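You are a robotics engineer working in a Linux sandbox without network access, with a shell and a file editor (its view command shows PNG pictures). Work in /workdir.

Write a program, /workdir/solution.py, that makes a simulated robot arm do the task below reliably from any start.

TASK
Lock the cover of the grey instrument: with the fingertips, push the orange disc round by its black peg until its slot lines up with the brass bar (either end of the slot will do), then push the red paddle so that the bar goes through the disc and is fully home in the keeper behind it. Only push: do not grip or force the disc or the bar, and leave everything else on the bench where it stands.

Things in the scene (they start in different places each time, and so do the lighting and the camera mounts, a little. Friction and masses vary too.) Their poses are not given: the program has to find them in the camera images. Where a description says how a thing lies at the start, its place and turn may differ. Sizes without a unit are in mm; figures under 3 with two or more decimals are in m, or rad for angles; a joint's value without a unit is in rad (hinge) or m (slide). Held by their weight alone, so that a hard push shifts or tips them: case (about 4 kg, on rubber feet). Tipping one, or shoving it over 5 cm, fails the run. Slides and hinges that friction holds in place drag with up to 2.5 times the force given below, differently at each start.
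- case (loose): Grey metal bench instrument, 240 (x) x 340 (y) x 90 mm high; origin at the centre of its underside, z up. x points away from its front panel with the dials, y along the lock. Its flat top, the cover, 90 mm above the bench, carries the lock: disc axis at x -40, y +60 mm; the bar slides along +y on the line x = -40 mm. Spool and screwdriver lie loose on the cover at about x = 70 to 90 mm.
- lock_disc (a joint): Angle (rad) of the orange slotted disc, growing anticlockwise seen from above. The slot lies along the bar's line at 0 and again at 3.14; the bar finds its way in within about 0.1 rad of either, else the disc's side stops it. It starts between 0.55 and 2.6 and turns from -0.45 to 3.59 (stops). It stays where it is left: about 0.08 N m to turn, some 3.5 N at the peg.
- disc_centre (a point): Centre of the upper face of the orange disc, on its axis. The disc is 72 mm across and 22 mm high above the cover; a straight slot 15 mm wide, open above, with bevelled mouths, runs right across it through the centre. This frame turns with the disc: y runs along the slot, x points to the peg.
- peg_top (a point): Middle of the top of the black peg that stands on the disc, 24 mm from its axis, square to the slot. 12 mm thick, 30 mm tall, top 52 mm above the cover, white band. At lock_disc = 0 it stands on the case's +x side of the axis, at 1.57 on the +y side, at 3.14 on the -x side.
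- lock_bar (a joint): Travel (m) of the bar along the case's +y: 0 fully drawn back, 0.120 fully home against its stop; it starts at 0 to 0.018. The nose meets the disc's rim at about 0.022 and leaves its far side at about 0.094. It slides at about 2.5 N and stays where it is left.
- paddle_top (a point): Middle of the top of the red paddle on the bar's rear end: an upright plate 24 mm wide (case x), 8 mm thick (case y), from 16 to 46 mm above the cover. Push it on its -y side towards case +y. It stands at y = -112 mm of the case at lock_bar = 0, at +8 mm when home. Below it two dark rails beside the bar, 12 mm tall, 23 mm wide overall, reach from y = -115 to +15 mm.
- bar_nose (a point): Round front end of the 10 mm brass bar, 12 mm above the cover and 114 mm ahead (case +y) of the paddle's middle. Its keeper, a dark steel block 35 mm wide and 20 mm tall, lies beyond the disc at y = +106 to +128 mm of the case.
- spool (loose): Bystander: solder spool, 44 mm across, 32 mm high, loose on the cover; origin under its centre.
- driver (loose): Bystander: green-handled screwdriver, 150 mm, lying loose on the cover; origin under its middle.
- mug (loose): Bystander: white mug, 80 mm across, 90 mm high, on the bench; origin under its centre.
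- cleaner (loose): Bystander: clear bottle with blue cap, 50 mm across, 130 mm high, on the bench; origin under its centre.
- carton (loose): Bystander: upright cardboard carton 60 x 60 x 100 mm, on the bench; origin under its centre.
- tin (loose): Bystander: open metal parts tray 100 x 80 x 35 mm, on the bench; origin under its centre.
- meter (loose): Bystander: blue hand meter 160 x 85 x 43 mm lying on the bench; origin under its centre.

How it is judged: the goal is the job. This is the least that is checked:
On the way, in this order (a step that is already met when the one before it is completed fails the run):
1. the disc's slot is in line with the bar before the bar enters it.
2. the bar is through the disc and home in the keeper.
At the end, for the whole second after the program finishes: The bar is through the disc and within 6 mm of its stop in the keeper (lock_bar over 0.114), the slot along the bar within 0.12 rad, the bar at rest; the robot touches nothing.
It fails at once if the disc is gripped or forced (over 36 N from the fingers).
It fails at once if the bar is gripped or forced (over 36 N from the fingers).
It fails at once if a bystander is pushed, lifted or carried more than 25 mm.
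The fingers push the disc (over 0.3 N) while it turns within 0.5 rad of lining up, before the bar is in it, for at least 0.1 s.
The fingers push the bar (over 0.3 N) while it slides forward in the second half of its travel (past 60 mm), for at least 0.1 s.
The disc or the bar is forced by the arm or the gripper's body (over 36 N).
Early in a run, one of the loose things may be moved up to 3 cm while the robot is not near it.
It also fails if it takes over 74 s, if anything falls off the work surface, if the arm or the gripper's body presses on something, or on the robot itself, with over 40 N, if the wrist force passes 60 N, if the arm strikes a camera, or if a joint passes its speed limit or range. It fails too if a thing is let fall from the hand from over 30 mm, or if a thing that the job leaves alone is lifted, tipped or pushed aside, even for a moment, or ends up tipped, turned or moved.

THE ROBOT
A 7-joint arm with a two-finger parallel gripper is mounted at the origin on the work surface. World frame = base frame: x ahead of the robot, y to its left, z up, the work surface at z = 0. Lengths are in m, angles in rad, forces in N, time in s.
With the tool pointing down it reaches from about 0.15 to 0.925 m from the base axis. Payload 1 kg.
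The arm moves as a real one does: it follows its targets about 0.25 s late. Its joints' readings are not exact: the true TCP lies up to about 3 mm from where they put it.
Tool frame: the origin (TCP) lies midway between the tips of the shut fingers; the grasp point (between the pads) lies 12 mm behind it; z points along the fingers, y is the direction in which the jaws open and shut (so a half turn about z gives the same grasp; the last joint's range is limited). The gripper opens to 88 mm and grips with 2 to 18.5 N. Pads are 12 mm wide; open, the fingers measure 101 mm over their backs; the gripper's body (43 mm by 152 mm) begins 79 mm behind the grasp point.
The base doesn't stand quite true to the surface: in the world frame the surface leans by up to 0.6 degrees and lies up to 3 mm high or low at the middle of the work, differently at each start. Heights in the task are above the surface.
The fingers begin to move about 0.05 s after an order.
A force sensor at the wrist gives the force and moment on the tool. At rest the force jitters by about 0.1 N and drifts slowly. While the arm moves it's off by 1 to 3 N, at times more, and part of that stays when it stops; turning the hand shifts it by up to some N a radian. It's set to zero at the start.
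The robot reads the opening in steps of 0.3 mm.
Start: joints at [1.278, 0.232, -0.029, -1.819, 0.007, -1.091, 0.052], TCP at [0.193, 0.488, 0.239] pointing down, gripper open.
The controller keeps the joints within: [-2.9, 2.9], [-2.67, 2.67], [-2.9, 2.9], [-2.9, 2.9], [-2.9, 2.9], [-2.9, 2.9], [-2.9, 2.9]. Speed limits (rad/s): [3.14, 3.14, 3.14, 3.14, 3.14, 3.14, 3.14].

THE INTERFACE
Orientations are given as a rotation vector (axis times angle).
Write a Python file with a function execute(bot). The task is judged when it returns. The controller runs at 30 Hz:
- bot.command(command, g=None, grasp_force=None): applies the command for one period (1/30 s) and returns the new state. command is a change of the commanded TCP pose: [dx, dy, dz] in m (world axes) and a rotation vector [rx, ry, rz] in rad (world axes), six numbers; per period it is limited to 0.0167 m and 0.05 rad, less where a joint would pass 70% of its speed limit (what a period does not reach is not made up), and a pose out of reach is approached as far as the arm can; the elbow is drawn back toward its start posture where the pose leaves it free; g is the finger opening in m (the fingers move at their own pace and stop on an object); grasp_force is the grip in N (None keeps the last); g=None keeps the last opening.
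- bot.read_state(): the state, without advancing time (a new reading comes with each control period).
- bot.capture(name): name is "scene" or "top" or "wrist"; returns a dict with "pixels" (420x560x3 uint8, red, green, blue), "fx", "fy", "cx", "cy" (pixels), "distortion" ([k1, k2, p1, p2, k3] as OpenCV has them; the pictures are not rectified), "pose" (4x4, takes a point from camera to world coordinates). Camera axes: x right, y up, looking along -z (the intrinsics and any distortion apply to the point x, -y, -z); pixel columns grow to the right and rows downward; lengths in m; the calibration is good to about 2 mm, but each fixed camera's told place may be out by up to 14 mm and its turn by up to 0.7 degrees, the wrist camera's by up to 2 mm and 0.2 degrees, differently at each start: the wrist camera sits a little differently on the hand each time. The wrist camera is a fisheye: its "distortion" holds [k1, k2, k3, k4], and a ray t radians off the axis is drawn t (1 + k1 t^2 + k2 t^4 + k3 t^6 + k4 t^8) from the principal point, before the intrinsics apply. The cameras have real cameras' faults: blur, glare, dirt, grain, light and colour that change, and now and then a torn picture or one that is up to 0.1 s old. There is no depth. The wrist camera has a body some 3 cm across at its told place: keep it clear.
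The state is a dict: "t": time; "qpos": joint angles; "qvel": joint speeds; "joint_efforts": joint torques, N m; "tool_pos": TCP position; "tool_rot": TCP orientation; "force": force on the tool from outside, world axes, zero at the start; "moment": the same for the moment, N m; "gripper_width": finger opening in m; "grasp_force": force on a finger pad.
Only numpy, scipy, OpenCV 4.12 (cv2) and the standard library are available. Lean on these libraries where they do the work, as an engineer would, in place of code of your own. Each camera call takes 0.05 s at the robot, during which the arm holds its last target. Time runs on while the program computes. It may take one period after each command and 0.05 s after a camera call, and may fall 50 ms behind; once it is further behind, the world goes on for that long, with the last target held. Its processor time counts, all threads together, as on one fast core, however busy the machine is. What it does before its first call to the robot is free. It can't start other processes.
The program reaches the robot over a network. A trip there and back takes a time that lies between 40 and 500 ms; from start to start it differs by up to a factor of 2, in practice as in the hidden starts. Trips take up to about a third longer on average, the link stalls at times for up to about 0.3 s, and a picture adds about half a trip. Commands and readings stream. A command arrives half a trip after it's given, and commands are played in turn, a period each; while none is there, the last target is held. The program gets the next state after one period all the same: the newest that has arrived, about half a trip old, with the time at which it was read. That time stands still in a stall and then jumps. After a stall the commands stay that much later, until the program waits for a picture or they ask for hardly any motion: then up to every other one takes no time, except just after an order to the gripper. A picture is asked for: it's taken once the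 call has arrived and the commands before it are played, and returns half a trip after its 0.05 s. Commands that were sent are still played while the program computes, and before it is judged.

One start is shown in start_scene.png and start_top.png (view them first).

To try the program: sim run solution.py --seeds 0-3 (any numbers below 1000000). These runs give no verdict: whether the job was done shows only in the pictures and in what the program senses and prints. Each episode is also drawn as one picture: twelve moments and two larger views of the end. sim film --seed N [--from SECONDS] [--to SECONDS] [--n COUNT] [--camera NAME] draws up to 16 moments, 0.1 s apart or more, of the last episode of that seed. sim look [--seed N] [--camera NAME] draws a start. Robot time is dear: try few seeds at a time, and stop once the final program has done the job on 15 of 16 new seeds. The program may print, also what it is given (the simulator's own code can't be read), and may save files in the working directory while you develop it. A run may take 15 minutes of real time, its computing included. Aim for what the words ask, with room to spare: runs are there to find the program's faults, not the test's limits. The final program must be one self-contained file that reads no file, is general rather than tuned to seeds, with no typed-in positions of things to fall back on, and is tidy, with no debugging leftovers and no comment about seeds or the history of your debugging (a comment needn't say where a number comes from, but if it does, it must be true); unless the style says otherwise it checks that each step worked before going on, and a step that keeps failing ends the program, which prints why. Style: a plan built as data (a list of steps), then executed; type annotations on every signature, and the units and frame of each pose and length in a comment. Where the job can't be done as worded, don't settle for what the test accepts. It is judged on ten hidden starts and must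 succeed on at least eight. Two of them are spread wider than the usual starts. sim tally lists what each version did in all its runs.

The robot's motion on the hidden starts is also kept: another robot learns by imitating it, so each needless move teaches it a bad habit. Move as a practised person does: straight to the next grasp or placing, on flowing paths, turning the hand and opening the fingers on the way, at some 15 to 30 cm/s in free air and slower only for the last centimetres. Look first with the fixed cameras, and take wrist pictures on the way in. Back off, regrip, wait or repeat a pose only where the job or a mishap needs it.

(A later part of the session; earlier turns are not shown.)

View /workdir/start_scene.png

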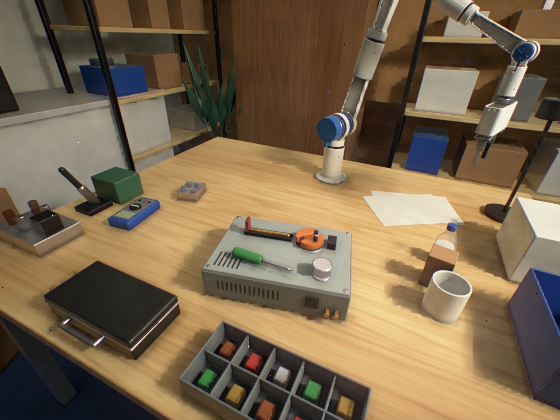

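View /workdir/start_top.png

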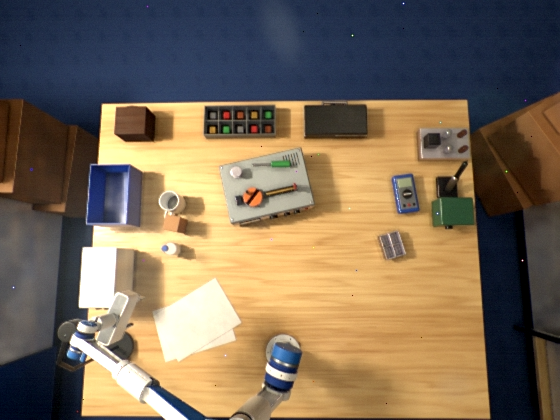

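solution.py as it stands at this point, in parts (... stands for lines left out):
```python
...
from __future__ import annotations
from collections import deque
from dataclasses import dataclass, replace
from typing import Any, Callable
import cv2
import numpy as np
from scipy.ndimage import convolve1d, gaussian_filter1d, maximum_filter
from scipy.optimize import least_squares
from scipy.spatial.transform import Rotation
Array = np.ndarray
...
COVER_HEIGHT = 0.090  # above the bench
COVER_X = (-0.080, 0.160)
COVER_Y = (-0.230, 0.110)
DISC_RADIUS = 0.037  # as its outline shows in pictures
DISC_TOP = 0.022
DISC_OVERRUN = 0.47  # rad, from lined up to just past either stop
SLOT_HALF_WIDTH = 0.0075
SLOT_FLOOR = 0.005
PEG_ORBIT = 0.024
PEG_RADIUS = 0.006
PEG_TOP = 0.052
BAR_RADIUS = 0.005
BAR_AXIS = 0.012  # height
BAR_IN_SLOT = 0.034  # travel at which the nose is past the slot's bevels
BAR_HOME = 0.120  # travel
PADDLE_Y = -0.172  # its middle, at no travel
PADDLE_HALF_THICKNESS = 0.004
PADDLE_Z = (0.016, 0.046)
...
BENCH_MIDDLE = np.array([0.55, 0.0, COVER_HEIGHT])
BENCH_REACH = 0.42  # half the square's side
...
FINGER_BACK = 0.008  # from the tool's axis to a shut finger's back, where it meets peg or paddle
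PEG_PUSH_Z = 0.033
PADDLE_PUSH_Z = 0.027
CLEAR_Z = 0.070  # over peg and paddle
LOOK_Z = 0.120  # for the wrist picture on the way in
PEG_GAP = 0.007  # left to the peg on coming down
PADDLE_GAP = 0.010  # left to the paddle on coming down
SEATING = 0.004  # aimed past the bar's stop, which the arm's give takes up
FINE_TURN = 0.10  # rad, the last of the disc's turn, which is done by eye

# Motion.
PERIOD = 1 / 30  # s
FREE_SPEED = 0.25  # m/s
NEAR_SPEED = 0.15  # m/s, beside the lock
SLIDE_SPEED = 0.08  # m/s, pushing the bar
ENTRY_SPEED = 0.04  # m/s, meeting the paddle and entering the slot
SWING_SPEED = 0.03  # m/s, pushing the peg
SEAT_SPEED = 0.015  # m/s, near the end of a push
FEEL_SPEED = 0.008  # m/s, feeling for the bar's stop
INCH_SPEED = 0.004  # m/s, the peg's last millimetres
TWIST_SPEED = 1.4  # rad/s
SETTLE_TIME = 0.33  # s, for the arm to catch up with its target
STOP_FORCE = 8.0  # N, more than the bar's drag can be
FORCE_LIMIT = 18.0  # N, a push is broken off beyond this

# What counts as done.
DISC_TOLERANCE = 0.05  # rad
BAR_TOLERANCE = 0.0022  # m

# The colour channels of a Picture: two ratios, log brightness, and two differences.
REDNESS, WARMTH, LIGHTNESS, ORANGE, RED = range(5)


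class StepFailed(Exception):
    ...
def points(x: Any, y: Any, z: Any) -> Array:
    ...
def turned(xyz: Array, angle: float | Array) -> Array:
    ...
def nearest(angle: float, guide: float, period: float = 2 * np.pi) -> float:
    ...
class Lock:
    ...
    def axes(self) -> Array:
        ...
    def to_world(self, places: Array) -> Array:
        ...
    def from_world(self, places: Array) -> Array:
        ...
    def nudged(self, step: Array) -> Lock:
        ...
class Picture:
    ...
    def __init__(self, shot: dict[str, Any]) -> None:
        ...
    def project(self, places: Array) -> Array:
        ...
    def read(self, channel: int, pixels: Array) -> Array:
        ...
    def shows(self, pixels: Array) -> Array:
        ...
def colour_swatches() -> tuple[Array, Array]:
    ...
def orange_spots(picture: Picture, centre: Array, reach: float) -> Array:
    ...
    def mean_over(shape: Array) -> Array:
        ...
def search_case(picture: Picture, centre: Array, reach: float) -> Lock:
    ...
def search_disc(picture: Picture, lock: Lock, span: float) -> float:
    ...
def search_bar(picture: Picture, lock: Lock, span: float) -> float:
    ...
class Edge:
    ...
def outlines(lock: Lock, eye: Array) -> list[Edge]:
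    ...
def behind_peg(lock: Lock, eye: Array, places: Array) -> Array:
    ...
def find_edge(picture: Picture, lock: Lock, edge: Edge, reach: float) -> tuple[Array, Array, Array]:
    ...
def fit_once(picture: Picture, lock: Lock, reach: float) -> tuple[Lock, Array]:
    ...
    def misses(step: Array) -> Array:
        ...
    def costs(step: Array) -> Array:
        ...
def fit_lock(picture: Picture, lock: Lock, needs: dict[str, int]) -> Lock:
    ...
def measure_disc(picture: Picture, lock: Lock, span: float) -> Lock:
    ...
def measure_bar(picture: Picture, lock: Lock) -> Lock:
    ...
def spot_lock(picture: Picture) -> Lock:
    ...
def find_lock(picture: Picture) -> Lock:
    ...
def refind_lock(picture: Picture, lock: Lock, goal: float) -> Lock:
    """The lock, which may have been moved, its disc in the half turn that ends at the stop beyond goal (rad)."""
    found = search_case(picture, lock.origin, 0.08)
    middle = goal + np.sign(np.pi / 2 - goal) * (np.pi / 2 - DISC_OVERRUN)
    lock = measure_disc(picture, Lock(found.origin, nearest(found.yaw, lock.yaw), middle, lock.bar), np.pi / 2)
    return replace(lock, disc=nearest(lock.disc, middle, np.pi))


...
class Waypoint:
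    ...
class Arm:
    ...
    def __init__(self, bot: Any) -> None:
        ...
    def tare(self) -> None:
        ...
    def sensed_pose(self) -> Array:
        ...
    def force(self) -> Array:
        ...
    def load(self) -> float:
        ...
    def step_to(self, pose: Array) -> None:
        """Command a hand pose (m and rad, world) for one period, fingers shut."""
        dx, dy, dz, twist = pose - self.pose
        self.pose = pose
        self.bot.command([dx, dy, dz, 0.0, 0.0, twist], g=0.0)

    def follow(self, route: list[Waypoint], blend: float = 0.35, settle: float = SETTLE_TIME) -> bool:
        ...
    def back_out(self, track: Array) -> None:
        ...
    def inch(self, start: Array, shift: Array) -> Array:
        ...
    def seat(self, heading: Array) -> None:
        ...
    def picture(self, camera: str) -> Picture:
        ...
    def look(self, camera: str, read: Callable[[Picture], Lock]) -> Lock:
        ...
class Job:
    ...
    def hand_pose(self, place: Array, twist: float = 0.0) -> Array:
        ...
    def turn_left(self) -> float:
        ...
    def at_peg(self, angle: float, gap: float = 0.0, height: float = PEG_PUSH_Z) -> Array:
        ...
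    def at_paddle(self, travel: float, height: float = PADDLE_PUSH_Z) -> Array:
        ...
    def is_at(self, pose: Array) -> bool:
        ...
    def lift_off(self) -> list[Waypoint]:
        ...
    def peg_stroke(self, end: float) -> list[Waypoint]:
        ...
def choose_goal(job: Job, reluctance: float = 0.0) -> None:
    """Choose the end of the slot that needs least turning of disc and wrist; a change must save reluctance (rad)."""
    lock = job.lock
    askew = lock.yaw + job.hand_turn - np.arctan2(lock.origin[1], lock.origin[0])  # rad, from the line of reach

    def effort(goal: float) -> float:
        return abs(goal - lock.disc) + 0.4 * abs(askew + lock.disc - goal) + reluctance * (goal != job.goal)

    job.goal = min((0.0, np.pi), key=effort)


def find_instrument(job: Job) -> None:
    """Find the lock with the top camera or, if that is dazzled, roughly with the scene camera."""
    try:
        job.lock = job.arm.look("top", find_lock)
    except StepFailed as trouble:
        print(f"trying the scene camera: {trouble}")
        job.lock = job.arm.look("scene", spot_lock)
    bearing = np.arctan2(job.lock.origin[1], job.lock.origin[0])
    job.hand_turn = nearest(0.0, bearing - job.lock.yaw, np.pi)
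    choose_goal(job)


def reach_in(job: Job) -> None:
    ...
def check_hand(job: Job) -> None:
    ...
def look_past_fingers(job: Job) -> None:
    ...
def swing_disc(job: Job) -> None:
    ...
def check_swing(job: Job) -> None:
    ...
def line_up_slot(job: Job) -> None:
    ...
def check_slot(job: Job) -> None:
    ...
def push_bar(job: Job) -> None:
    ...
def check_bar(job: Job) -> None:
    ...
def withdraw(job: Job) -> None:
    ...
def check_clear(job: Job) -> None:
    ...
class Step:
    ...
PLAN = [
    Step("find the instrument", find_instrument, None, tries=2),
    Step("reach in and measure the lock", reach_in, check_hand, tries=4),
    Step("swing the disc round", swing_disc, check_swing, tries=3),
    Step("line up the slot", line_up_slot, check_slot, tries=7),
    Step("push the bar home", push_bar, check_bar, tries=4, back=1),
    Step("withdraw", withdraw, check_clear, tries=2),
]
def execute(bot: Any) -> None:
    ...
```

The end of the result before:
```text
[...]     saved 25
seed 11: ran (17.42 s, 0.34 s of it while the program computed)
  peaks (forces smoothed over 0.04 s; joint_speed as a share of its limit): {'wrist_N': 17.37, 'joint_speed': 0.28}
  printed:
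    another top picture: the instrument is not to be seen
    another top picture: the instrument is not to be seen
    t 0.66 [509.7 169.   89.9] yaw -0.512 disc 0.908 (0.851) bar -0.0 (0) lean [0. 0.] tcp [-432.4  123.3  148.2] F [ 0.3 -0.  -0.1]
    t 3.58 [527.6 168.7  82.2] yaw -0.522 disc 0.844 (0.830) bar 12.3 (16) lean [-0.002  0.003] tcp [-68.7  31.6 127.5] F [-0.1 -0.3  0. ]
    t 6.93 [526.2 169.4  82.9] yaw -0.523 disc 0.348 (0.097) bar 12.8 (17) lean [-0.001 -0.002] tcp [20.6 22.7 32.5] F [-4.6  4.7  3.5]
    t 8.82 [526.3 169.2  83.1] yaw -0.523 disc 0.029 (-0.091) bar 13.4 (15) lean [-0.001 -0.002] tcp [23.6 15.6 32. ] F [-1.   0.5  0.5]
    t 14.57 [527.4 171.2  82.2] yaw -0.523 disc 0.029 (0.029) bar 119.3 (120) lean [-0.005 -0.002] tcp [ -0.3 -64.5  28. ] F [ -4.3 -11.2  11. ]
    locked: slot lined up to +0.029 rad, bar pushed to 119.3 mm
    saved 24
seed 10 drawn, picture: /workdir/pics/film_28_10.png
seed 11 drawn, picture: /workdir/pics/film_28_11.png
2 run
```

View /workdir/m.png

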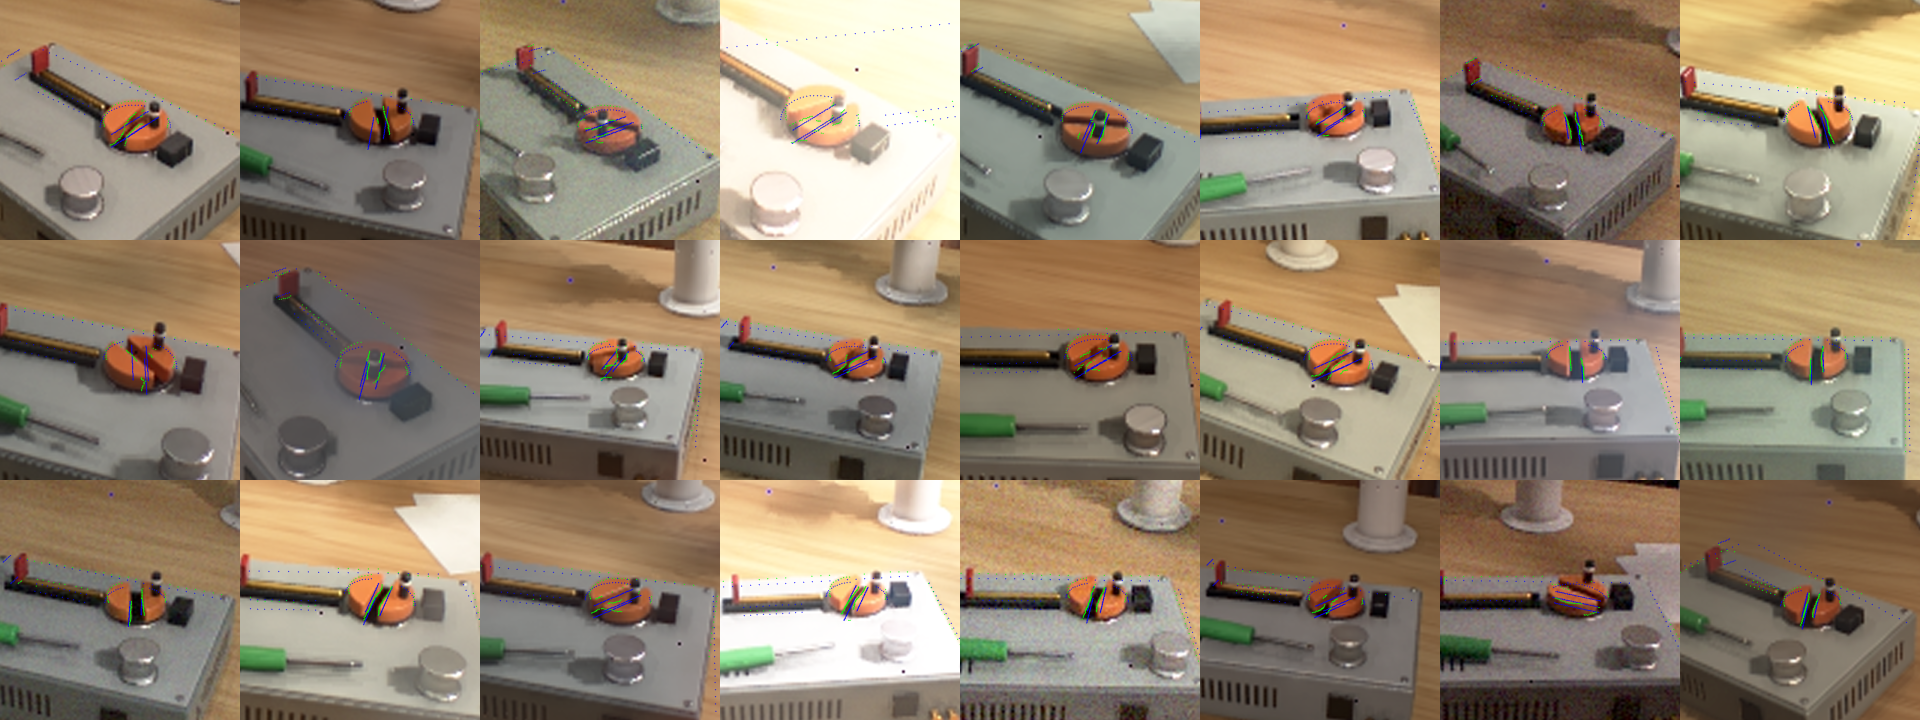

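```bash
cd /workdir; python3 - <<'E'
s=open('solution.py').read()
def rep(a,b):
    global s
    assert s.count(a)==1,(s.count(a),a)
    s=s.replace(a,b)
rep('''    askew = lock.yaw + job.hand_turn - np.arctan2(lock.origin[1], lock.origin[0])  # rad, from the line of reach
''','''    bearing = np.arctan2(lock.origin[1], lock.origin[0])  # rad, world: the arm's line of reach
    job.hand_turn = nearest(0.0, bearing - lock.yaw, np.pi)
    askew = lock.yaw + job.hand_turn - bearing
''')
rep('''    bearing = np.arctan2(job.lock.origin[1], job.lock.origin[0])
    job.hand_turn = nearest(0.0, bearing - job.lock.yaw, np.pi)
''','')
rep("Lock(found.origin, nearest(found.yaw, lock.yaw), middle, lock.bar)","replace(found, disc=middle, bar=lock.bar)")
rep("BAR_TOLERANCE = 0.0022  # m","BAR_TOLERANCE = 0.003  # m, allowing for the picture's error")
rep("FINE_TURN = 0.10  # rad, the last of the disc's turn, which is done by eye","FINE_TURN = 0.10  # rad: the swing stops at least this short, and a picture says what is left")
rep("        self.pose = pose\n","        self.pose = pose  # within the controller's step limits at the speeds used here\n") if False else None
open('solution.py','w').write(s)
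E
sed -n 80,330p solution.py; md5sum solution.py; sim run solution.py --seeds 1000-1003
```

```text
# The colour channels of a Picture: two ratios, log brightness, and two differences.
REDNESS, WARMTH, LIGHTNESS, ORANGE, RED = range(5)


class StepFailed(Exception):
    """A step did not work; the message says why."""


# ---------------------------------------------------------------- geometry

def points(x: Any, y: Any, z: Any) -> Array:
    """Broadcast coordinates into an array of 3-D points."""
    return np.stack(np.broadcast_arrays(x, y, z), axis=-1).astype(float)


def turned(xyz: Array, angle: float | Array) -> Array:
    """Points turned about z by angle (rad), which broadcasts against them."""
    c, s = np.cos(angle), np.sin(angle)
    return points(c * xyz[..., 0] - s * xyz[..., 1], s * xyz[..., 0] + c * xyz[..., 1], xyz[..., 2])


def nearest(angle: float, guide: float, period: float = 2 * np.pi) -> float:
    """The angle, give or take whole periods, that is nearest to guide (all in rad)."""
    return float(np.unwrap([guide, angle], period=period)[1])


@dataclass(frozen=True)
class Lock:
    """Where the lock is and how it stands."""

    origin: Array  # m, world: the lock frame's origin
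    yaw: float  # rad, the case's x from world x
    disc: float = 0.0  # rad, as lock_disc
    bar: float = 0.0  # m, as lock_bar
    lean: tuple[float, float] = (0.0, 0.0)  # rad, about the case's x and y

    def axes(self) -> Array:
        """The rotation from the lock frame to the world."""
        return Rotation.from_euler("xyz", [*self.lean, self.yaw]).as_matrix()

    def to_world(self, places: Array) -> Array:
        """Points (m) from the lock frame to the world."""
        return places @ self.axes().T + self.origin

    def from_world(self, places: Array) -> Array:
        """Points (m) from the world to the lock frame."""
        return (places - self.origin) @ self.axes()

    def nudged(self, step: Array) -> Lock:
        """Changed by step: [x, y, z (m, world), lean x, lean y, yaw, disc (rad), bar (m)]."""
        return Lock(self.origin + step[:3], self.yaw + step[5], self.disc + step[6], self.bar + step[7],
                    (self.lean[0] + step[3], self.lean[1] + step[4]))


# ---------------------------------------------------------------- seeing

class Picture:
    """One camera picture, to be read at points of the world."""

    def __init__(self, shot: dict[str, Any]) -> None:
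        self.pose = np.asarray(shot["pose"], float)  # m, camera to world
        self.matrix = np.array([[shot["fx"], 0, shot["cx"]], [0, shot["fy"], shot["cy"]], [0, 0, 1]], float)
        self.distortion = np.asarray(shot["distortion"], float)
        self.on_wrist = len(self.distortion) == 4
        r, g, b = cv2.split(cv2.GaussianBlur(np.asarray(shot["pixels"], np.float32), (0, 0), 0.7))
        self.channels = [(r - g) / (r + g + 20), (r - b) / (r + b + 20), np.log(r + g + b + 30),
                         (r - b) / 255, (r - g) / 255]

    def project(self, places: Array) -> Array:
        """The pixels (column, row) of places (m, world)."""
        rays = ((places - self.pose[:3, 3]) @ self.pose[:3, :3] * [1, -1, -1]).reshape(-1, 1, 3)
        lens = cv2.fisheye if self.on_wrist else cv2
        pixels = lens.projectPoints(rays, np.zeros(3), np.zeros(3), self.matrix, self.distortion)[0]
        return pixels.reshape(*places.shape[:-1], 2)

    def read(self, channel: int, pixels: Array) -> Array:
        """A channel's values at a table of pixels."""
        return cv2.remap(self.channels[channel], pixels.astype(np.float32), None, cv2.INTER_LINEAR,
                         borderMode=cv2.BORDER_REPLICATE)

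    def shows(self, pixels: Array) -> Array:
        """Which pixels lie in the picture and, for the wrist camera, clear of the shut hand."""
        u, v = pixels[..., 0], pixels[..., 1]
        rows, columns = self.channels[0].shape
        inside = (u > 6) & (u < columns - 7) & (v > 6) & (v < rows - 7)
        if not self.on_wrist:
            return inside
        fingers = (v > 249) & (np.abs(u - 280.5) < 14 + 0.21 * (v - 255))
        body = v > 308
        return inside & ~fingers & ~body


def colour_swatches() -> tuple[Array, Array]:
    """Places on and round the instrument (m, lock frame), and their rough redness, warmth and lightness."""
    along, across = np.linspace(-0.21, 0.09, 11), np.linspace(-0.06, 0.14, 6)
    grey, wood, orange, dark = (0.0, 0.0, 0.0), (0.12, 0.28, 0.1), (0.28, 0.52, -0.1), (0.02, 0.05, -0.9)
    patches = [
        (points([[-0.062], [0.055]], along, 0), grey),
        (points(across, [[-0.215], [0.095]], 0), grey),
        (points([[-0.110], [0.185]], along, 0), wood),
        (points(across, [[-0.255], [0.135]], 0), wood),
        (turned(points(0.027, 0, DISC_TOP), np.linspace(0, 2 * np.pi, 20, endpoint=False)), orange),
        (points([[-0.009], [0.009]], np.linspace(-0.14, -0.06, 6), BAR_AXIS), dark),  # rails
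        (points([[-0.008], [0.008]], [0.054, 0.061], 0.020), dark),  # keeper
    ]
    places = [patch.reshape(-1, 3) for patch, _ in patches]
    return np.vstack(places), np.repeat([colour for _, colour in patches], [len(p) for p in places], axis=0)


def orange_spots(picture: Picture, centre: Array, reach: float) -> Array:
    """Likely lock origins (m, world) within reach (m) of centre (m, world): disc-sized reddish spots."""
    cell, surround = 0.004, 0.060  # m
    ticks = np.arange(-reach - surround, reach + surround, cell)
    grid = centre + points(ticks[:, None], ticks, 0)
    pixels = picture.project(grid + [0, 0, DISC_TOP])
    redness, shown = picture.read(REDNESS, pixels), picture.shows(pixels).astype(np.float32)
    half = round(surround / cell)
    radius = np.hypot(*np.mgrid[-half:half + 1, -half:half + 1]) * cell

    def mean_over(shape: Array) -> Array:
        kernel = shape / shape.sum()
        return cv2.filter2D(redness * shown, -1, kernel) / np.maximum(cv2.filter2D(shown, -1, kernel), 0.4)

    response = mean_over(radius < DISC_RADIUS) - mean_over((radius > DISC_RADIUS + cell) & (radius < surround))
    peaks = response == maximum_filter(response, 11)
    return grid[peaks][np.argsort(-response[peaks])[:10]]


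def search_case(picture: Picture, centre: Array, reach: float) -> Lock:
    """The lock's rough pose within reach (m) of centre (m, world): where the colours match best."""
    places, colours = colour_swatches()
    weights = np.array([2.0, 1.0, 0.25])
    expected = (colours - colours.mean(0)) * weights
    origins = orange_spots(picture, centre, reach)
    yaws = np.linspace(-np.pi, np.pi, 90, endpoint=False)
    layouts = turned(places, yaws[:, None])
    matches = np.zeros((len(origins), len(yaws)))
    for row, origin in enumerate(origins):
        pixels = picture.project(origin + layouts)
        shown = picture.shows(pixels)[..., None]
        seen = np.stack([picture.read(c, pixels) for c in (REDNESS, WARMTH, LIGHTNESS)], axis=-1) * weights
        seen = (seen - (seen * shown).sum(1, keepdims=True) / (shown.sum(1, keepdims=True) + 1e-9)) * shown
        norms = np.linalg.norm(seen, axis=(1, 2)) * np.linalg.norm(expected * shown, axis=(1, 2))
        matches[row] = (seen * expected).sum((1, 2)) / (norms + 1e-9) * (shown.mean((1, 2)) > 0.4)
    row, column = np.unravel_index(matches.argmax(), matches.shape)
    if matches[row, column] < 0.55:
        raise StepFailed("the instrument is not to be seen")
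    return Lock(origins[row], yaws[column])


def search_disc(picture: Picture, lock: Lock, span: float) -> float:
    """The disc's rough angle (rad), within span (rad) of lock.disc: where its slot covers the least orange."""
    angles = lock.disc + np.arange(-span, span, 0.02)
    slot = points([[-0.001], [0.001]], np.linspace(-0.030, 0.030, 31), (DISC_TOP + SLOT_FLOOR) / 2)
    pixels = picture.project(lock.to_world(turned(slot.reshape(-1, 3), angles[:, None])))
    shown = picture.shows(pixels)
    orange = (picture.read(ORANGE, pixels) * shown).sum(1) / (shown.sum(1) + 1e-9)
    return float(angles[gaussian_filter1d(orange, 2).argmin()])


def search_bar(picture: Picture, lock: Lock, span: float) -> float:
    """The bar's rough travel (m), within span (m) of lock.bar: where its paddle, if in sight, covers the most red."""
    travels = np.arange(max(lock.bar - span, 0.0), min(lock.bar + span, BAR_HOME) + 0.001, 0.001)
    plate = points([[-0.008], [0.008]], PADDLE_Y, np.linspace(*PADDLE_Z, 6)).reshape(-1, 3)
    pixels = picture.project(lock.to_world(plate + points(0, travels[:, None], 0)))
    shown = picture.shows(pixels)
    redness = gaussian_filter1d((picture.read(REDNESS, pixels) * shown).mean(1), 2)
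    in_sight = shown[np.abs(travels - lock.bar).argmin()].mean() > 0.6 and redness.max() > 0.08
    return float(travels[redness.argmax()]) if in_sight else lock.bar


@dataclass(frozen=True)
class Edge:
    """A stretch of outline across which a colour channel falls."""

    part: str  # "cover", "rim", "slot", "bar" or "paddle"
    channel: int
    places: Array  # m, lock frame
    outward: Array  # unit vectors, lock frame, towards the side where the channel is low


def outlines(lock: Lock, eye: Array) -> list[Edge]:
    """The outlines that the instrument shows to a camera at eye (m, lock frame)."""
    x_axis, y_axis = np.eye(3)[:2]
    spokes = turned(x_axis, lock.disc + np.add.outer([0, np.pi], np.linspace(-1.1, 1.1, 24)).ravel())
    spokes = spokes[spokes @ eye < DISC_RADIUS + 0.008]
    edges = [Edge("rim", ORANGE, spokes * DISC_RADIUS + [0, 0, DISC_TOP], spokes)]
    paddle_y = PADDLE_Y + lock.bar
    for side, cover_x, cover_y in zip((-1, 1), COVER_X, COVER_Y):
        if side * (eye[0] - cover_x) < 0.02:
            edges.append(Edge("cover", WARMTH, points(cover_x, np.linspace(*COVER_Y, 30)[2:-2], 0), -side * x_axis))
        if side * (eye[1] - cover_y) < 0.02:
            edges.append(Edge("cover", WARMTH, points(np.linspace(*COVER_X, 24)[2:-2], cover_y, 0), -side * y_axis))

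        # The near wall of the slot shows only its lip. The far wall shows its foot if lit, its lip if in shade.
        wall = turned(side * x_axis, lock.disc)
        for height, shows in ((DISC_TOP, wall @ eye > SLOT_HALF_WIDTH or wall @ eye < -0.04),
                              (SLOT_FLOOR, wall @ eye <= SLOT_HALF_WIDTH)):
            if shows and lock.bar < BAR_IN_SLOT:
                border = points(side * SLOT_HALF_WIDTH, np.linspace(-0.028, 0.028, 41), height)
                edges.append(Edge("slot", ORANGE, turned(border, lock.disc), -wall))

        flank = side * points(eye[2] - BAR_AXIS, 0, -eye[0]) / np.hypot(eye[2] - BAR_AXIS, eye[0])
        bare = paddle_y + np.linspace(0.035, 0.105, 10)
        edges.append(Edge("bar", ORANGE, points(0, bare[bare < -0.05], BAR_AXIS) + BAR_RADIUS * flank, flank))

        face_y = paddle_y + side * PADDLE_HALF_THICKNESS
        height = PADDLE_Z[0] if side * (eye[1] - face_y) > 0 else PADDLE_Z[1]
        edges.append(Edge("paddle", RED, points(np.linspace(-0.009, 0.009, 8), face_y, height), side * y_axis))
    return [edge for edge in edges if len(edge.places)]


def behind_peg(lock: Lock, eye: Array, places: Array) -> Array:
    """Which places the peg hides from eye (both in m, lock frame)."""
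    heights = np.linspace(DISC_TOP, PEG_TOP, 8)[:, None, None]
    sight = places + (eye - places) * (heights - places[:, 2:]) / (eye[2] - places[:, 2:])
    peg = turned(points(PEG_ORBIT, 0, 0), lock.disc)
    return (np.linalg.norm((sight - peg)[..., :2], axis=-1) < PEG_RADIUS + 0.002).any(0)


def find_edge(picture: Picture, lock: Lock, edge: Edge, reach: float) -> tuple[Array, Array, Array]:
    """Search reach (px) across an edge. Gives the places found (m, lock frame), their pixels and normals."""
    outward = np.broadcast_to(edge.outward, edge.places.shape)
    along = np.cross(outward, [0, 0, 1])
    probes = edge.places + 1e-4 * np.stack([np.zeros_like(along), outward, along])
    at, beside, ahead = picture.project(lock.to_world(probes))
    normals = (ahead - at)[:, ::-1] * [1, -1]
    normals /= np.linalg.norm(normals, axis=1, keepdims=True)
    normals *= np.sign((normals * (beside - at)).sum(1, keepdims=True))

    pitch, margin = 0.25, 4  # px, samples
    offsets = np.arange(-reach - margin * pitch, reach + (margin + 0.5) * pitch, pitch)
    profiles = picture.read(edge.channel, at[:, None] + offsets[:, None] * normals[:, None])
    fall = -gaussian_filter1d(profiles, 2.0, axis=1, order=1)[:, margin:-margin] / pitch
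    peak = fall.argmax(1)
    found = at + offsets[margin + peak, None] * normals
    distinct = (fall.max(1) > 0.012) & (peak > 0) & (peak < fall.shape[1] - 1)
    good = distinct & picture.shows(at) & ~behind_peg(lock, lock.from_world(picture.pose[:3, 3]), edge.places)
    return edge.places[good], found[good], normals[good]


def fit_once(picture: Picture, lock: Lock, reach: float) -> tuple[Lock, Array]:
    """Move the lock onto the outlines found within reach (px). Also gives the part of each point that fits.

    Each edge of the slot may shift sideways, so that only its slope sets the disc's angle: rounded lips
    and blur displace these edges, which would pass for a turn when the fingers hide one end of the slot.
    """
    edges = outlines(lock, lock.from_world(picture.pose[:3, 3]))
    hits = [find_edge(picture, lock, edge, reach) for edge in edges]
    owners = np.repeat(np.arange(len(edges)), [len(hit[0]) for hit in hits])
    places, found, normals = (np.vstack(column) for column in zip(*hits))
46948b069538413b819737432e328370  solution.py
seed 1000: ran (17.02 s, 0.22 s of it while the program computed)
  peaks (forces smoothed over 0.04 s; joint_speed as a share of its limit): {'wrist_N': 11.74, 'joint_speed': 0.3}
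  printed:
    locked: slot lined up to +0.022 rad, bar pushed to 119.4 mm
seed 1001: ran (17.26 s, 0.2 s of it while the program computed)
  peaks (forces smoothed over 0.04 s; joint_speed as a share of its limit): {'wrist_N': 12.19, 'joint_speed': 0.27}
  printed:
    locked: slot lined up to +0.038 rad, bar pushed to 119.8 mm
seed 1002: ran (17.31 s, 0.22 s of it while the program computed)
  peaks (forces smoothed over 0.04 s; joint_speed as a share of its limit): {'wrist_N': 11.56, 'joint_speed': 0.3}
  printed:
    locked: slot lined up to +0.021 rad, bar pushed to 120.4 mm
seed 1003: ran (16.33 s, 0.25 s of it while the program computed)
  peaks (forces smoothed over 0.04 s; joint_speed as a share of its limit): {'wrist_N': 12.57, 'joint_speed': 0.32}
  printed:
    locked: slot lined up to +0.032 rad, bar pushed to 119.5 mm
seed 1000 drawn, picture: /workdir/pics/film_32_1000.png
seed 1001 drawn, picture: /workdir/pics/film_32_1001.png
seed 1002 drawn, picture: /workdir/pics/film_32_1002.png
seed 1003 drawn, picture: /workdir/pics/film_32_1003.png
4 run
```

View /workdir/pics/film_32_1000.png

```bash
cd /workdir; sim run solution.py --seeds 1004-1007
```

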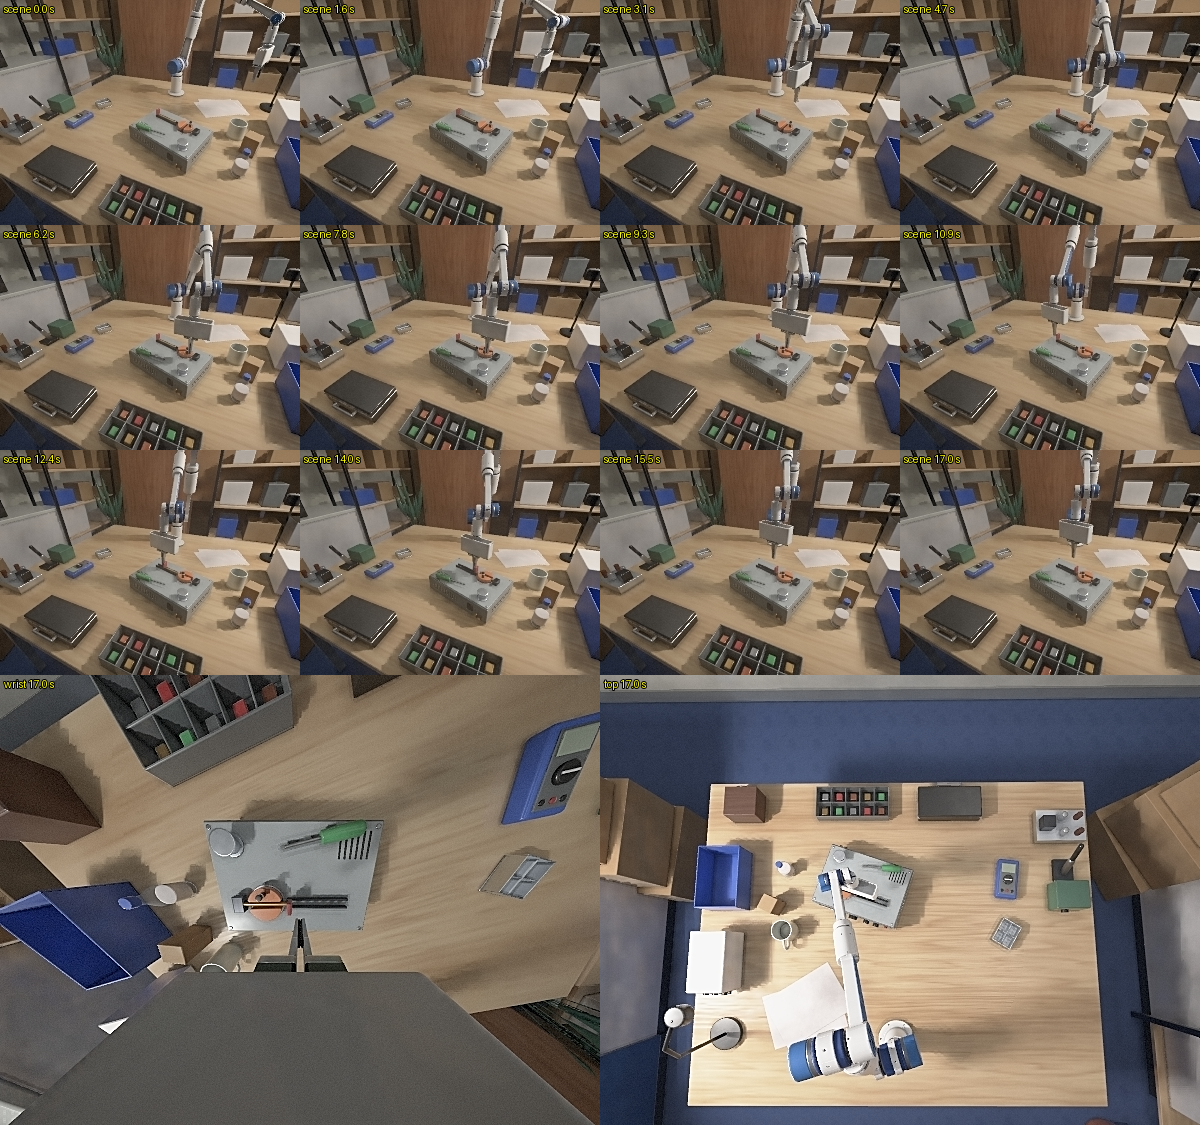

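```text
seed 1004: ran (17.66 s, 0.24 s of it while the program computed)
  peaks (forces smoothed over 0.04 s; joint_speed as a share of its limit): {'wrist_N': 10.43, 'joint_speed': 0.31}
  printed:
    locked: slot lined up to +0.004 rad, bar pushed to 119.6 mm
seed 1005: ran (16.64 s, 0.18 s of it while the program computed)
  peaks (forces smoothed over 0.04 s; joint_speed as a share of its limit): {'wrist_N': 13.25, 'joint_speed': 0.29}
  printed:
    locked: slot lined up to -0.002 rad, bar pushed to 119.3 mm
seed 1006: ran (16.82 s, 0.25 s of it while the program computed)
  peaks (forces smoothed over 0.04 s; joint_speed as a share of its limit): {'wrist_N': 14.65, 'joint_speed': 0.29}
  printed:
    locked: slot lined up to +0.012 rad, bar pushed to 119.1 mm
seed 1007: ran (16.75 s, 0.29 s of it while the program computed)
  peaks (forces smoothed over 0.04 s; joint_speed as a share of its limit): {'wrist_N': 10.9, 'joint_speed': 0.31}
  printed:
    locked: slot lined up to +0.009 rad, bar pushed to 119.8 mm
seed 1004 drawn, picture: /workdir/pics/film_36_1004.png
seed 1005 drawn, picture: /workdir/pics/film_36_1005.png
seed 1006 drawn, picture: /workdir/pics/film_36_1006.png
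seed 1007 drawn, picture: /workdir/pics/film_36_1007.png
4 run
```

```bash
cd /workdir; sim run solution.py --seeds 1008-1011; sim run solution.py --seeds 1012-1015
```

```text
seed 1008: ran (15.82 s, 0.25 s of it while the program computed)
  peaks (forces smoothed over 0.04 s; joint_speed as a share of its limit): {'wrist_N': 13.01, 'joint_speed': 0.25}
  printed:
    locked: slot lined up to -0.035 rad, bar pushed to 120.1 mm
seed 1009: ran (16.09 s, 0.3 s of it while the program computed)
  peaks (forces smoothed over 0.04 s; joint_speed as a share of its limit): {'wrist_N': 10.99, 'joint_speed': 0.29}
  printed:
    locked: slot lined up to +0.024 rad, bar pushed to 119.2 mm
seed 1010: ran (16.07 s, 0.19 s of it while the program computed)
  peaks (forces smoothed over 0.04 s; joint_speed as a share of its limit): {'wrist_N': 12.01, 'joint_speed': 0.3}
  printed:
    locked: slot lined up to -0.021 rad, bar pushed to 120.5 mm
seed 1011: ran (16.86 s, 0.19 s of it while the program computed)
  peaks (forces smoothed over 0.04 s; joint_speed as a share of its limit): {'wrist_N': 14.0, 'joint_speed': 0.27}
  printed:
    locked: slot lined up to +0.022 rad, bar pushed to 118.9 mm
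seed 1008 drawn, picture: /workdir/pics/film_40_1008.png
seed 1009 drawn, picture: /workdir/pics/film_40_1009.png
seed 1010 drawn, picture: /workdir/pics/film_40_1010.png
seed 1011 drawn, picture: /workdir/pics/film_40_1011.png
4 run
seed 1012: ran (16.52 s, 0.24 s of it while the program computed)
  peaks (forces smoothed over 0.04 s; joint_speed as a share of its limit): {'wrist_N': 11.34, 'joint_speed': 0.32}
  printed:
    locked: slot lined up to -0.035 rad, bar pushed to 120.4 mm
seed 1013: ran (16.64 s, 0.17 s of it while the program computed)
  peaks (forces smoothed over 0.04 s; joint_speed as a share of its limit): {'wrist_N': 11.6, 'joint_speed': 0.3}
  printed:
    locked: slot lined up to +0.018 rad, bar pushed to 119.2 mm
seed 1014: ran (17.25 s, 0.19 s of it while the program computed)
  peaks (forces smoothed over 0.04 s; joint_speed as a share of its limit): {'wrist_N': 12.06, 'joint_speed': 0.32}
  printed:
    locked: slot lined up to -0.024 rad, bar pushed to 120.4 mm
seed 1015: ran (17.62 s, 0.26 s of it while the program computed)
  peaks (forces smoothed over 0.04 s; joint_speed as a share of its limit): {'wrist_N': 13.79, 'joint_speed': 0.24}
  printed:
    locked: slot lined up to -0.021 rad, bar pushed to 118.8 mm
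seed 1012 drawn, picture: /workdir/pics/film_44_1012.png
seed 1013 drawn, picture: /workdir/pics/film_44_1013.png
seed 1014 drawn, picture: /workdir/pics/film_44_1014.png
seed 1015 drawn, picture: /workdir/pics/film_44_1015.png
4 run
```

```bash
cd /workdir; python3 -c "
import cv2,glob,numpy as np
ims=[]
for s in range(1000,1016):
    im=cv2.imread(glob.glob(f'pics/film_*_{s}.png')[0])
    w=cv2.resize(im[790:960,170:430],(520,340),interpolation=cv2.INTER_CUBIC)
    a=cv2.resize(np.hstack([im[70:200,50:290],im[520:650,950:1190]]),(520,141))
    t=np.vstack([w,a]);cv2.putText(t,str(s),(5,20),0,.7,(0,255,255),2);ims.append(t)
cv2.imwrite('m.png',np.vstack([np.hstack(ims[i:i+4]) for i in range(0,16,4)]))"; md5sum solution.py; sim tally | tail -25; grep -n -i -E "seed|debug|open\(|pickle" solution.py
python3 - <<'E'
import ast
t=ast.parse(open('/workdir/solution.py').read())
print([f.name for f in ast.walk(t) if isinstance(f,ast.FunctionDef) and (f.returns is None or any(a.annotation is None and a.arg!='self' for a in f.args.args))])
names=[n.id for n in ast.walk(t) if isinstance(n,ast.Name)]
print([n for n in set(names) if n.isupper() and names.count(n)<2])
E
```

View /workdir/m.png

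```text
46948b069538413b819737432e328370  solution.py
version 1, probe.py: 2 runs, on seeds 0,2; peak wrist force 0 N, highest fall 0 mm, largest shift of a thing to be left alone 0 mm
version 2, dev.py: 2 runs, on seeds 0-1; peak wrist force 6 N, highest fall 0 mm, largest shift of a thing to be left alone 0 mm
version 3, dev.py: 2 runs, on seeds 0-1; peak wrist force 12 N, highest fall 0 mm, largest shift of a thing to be left alone 0 mm
version 4, dev.py: 4 runs, on seeds 1-4; peak wrist force 14 N, highest fall 0 mm, largest shift of a thing to be left alone 0 mm
version 5, dev.py: 6 runs, on seeds 1-3,5-7; peak wrist force 15 N, highest fall 0 mm, largest shift of a thing to be left alone 0 mm
version 6, dev.py: 4 runs, on seeds 1-3,5; peak wrist force 15 N, highest fall 0 mm, largest shift of a thing to be left alone 0 mm
version 7, dev.py: 1 runs, on seeds 8; peak wrist force 11 N, highest fall 0 mm, largest shift of a thing to be left alone 0 mm
version 8, dev.py: 1 runs, on seeds 7; peak wrist force 28 N, highest fall 0 mm, largest shift of a thing to be left alone 0 mm
version 9, dev.py: 4 runs, on seeds 9-11,116; peak wrist force 15 N, highest fall 0 mm, largest shift of a thing to be left alone 0 mm
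version 10, dev.py: 2 runs, on seeds 10-11; peak wrist force 17 N, highest fall 0 mm, largest shift of a thing to be left alone 0 mm
version 11, solution.py as it stands: 16 runs, on seeds 1000-1015; peak wrist force 15 N, highest fall 0 mm, largest shift of a thing to be left alone 0 mm
[]
[]
```

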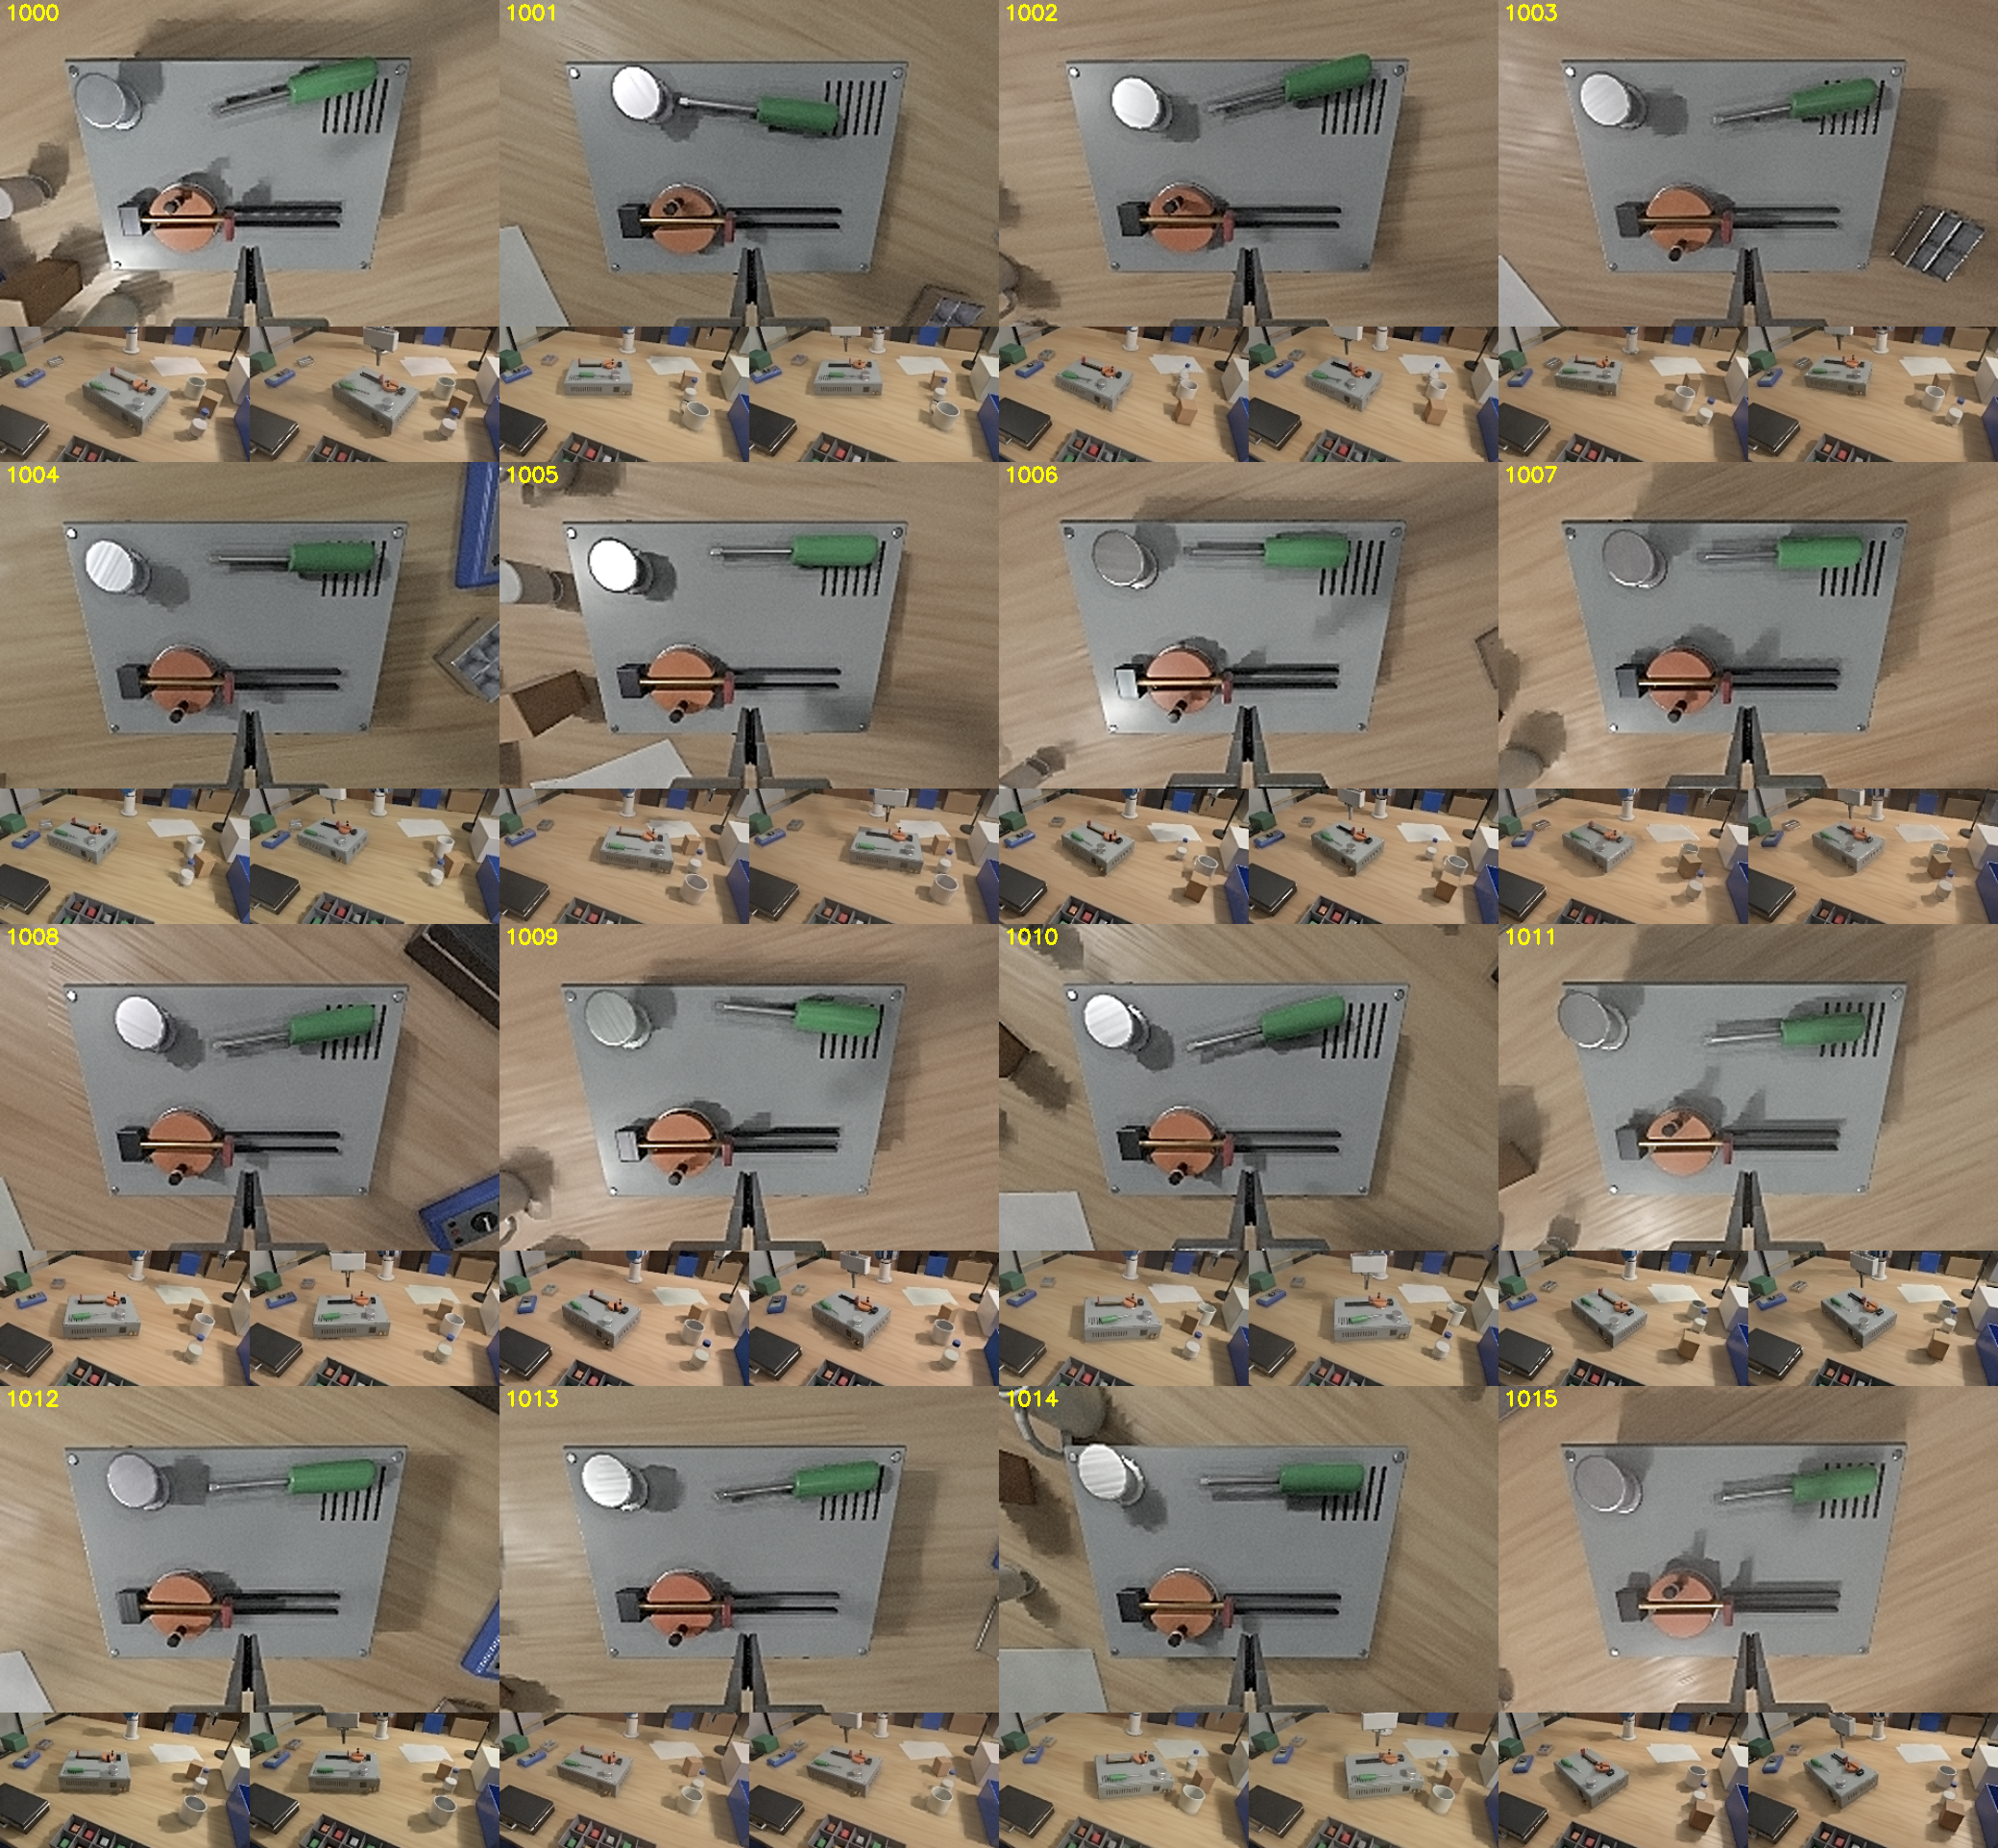

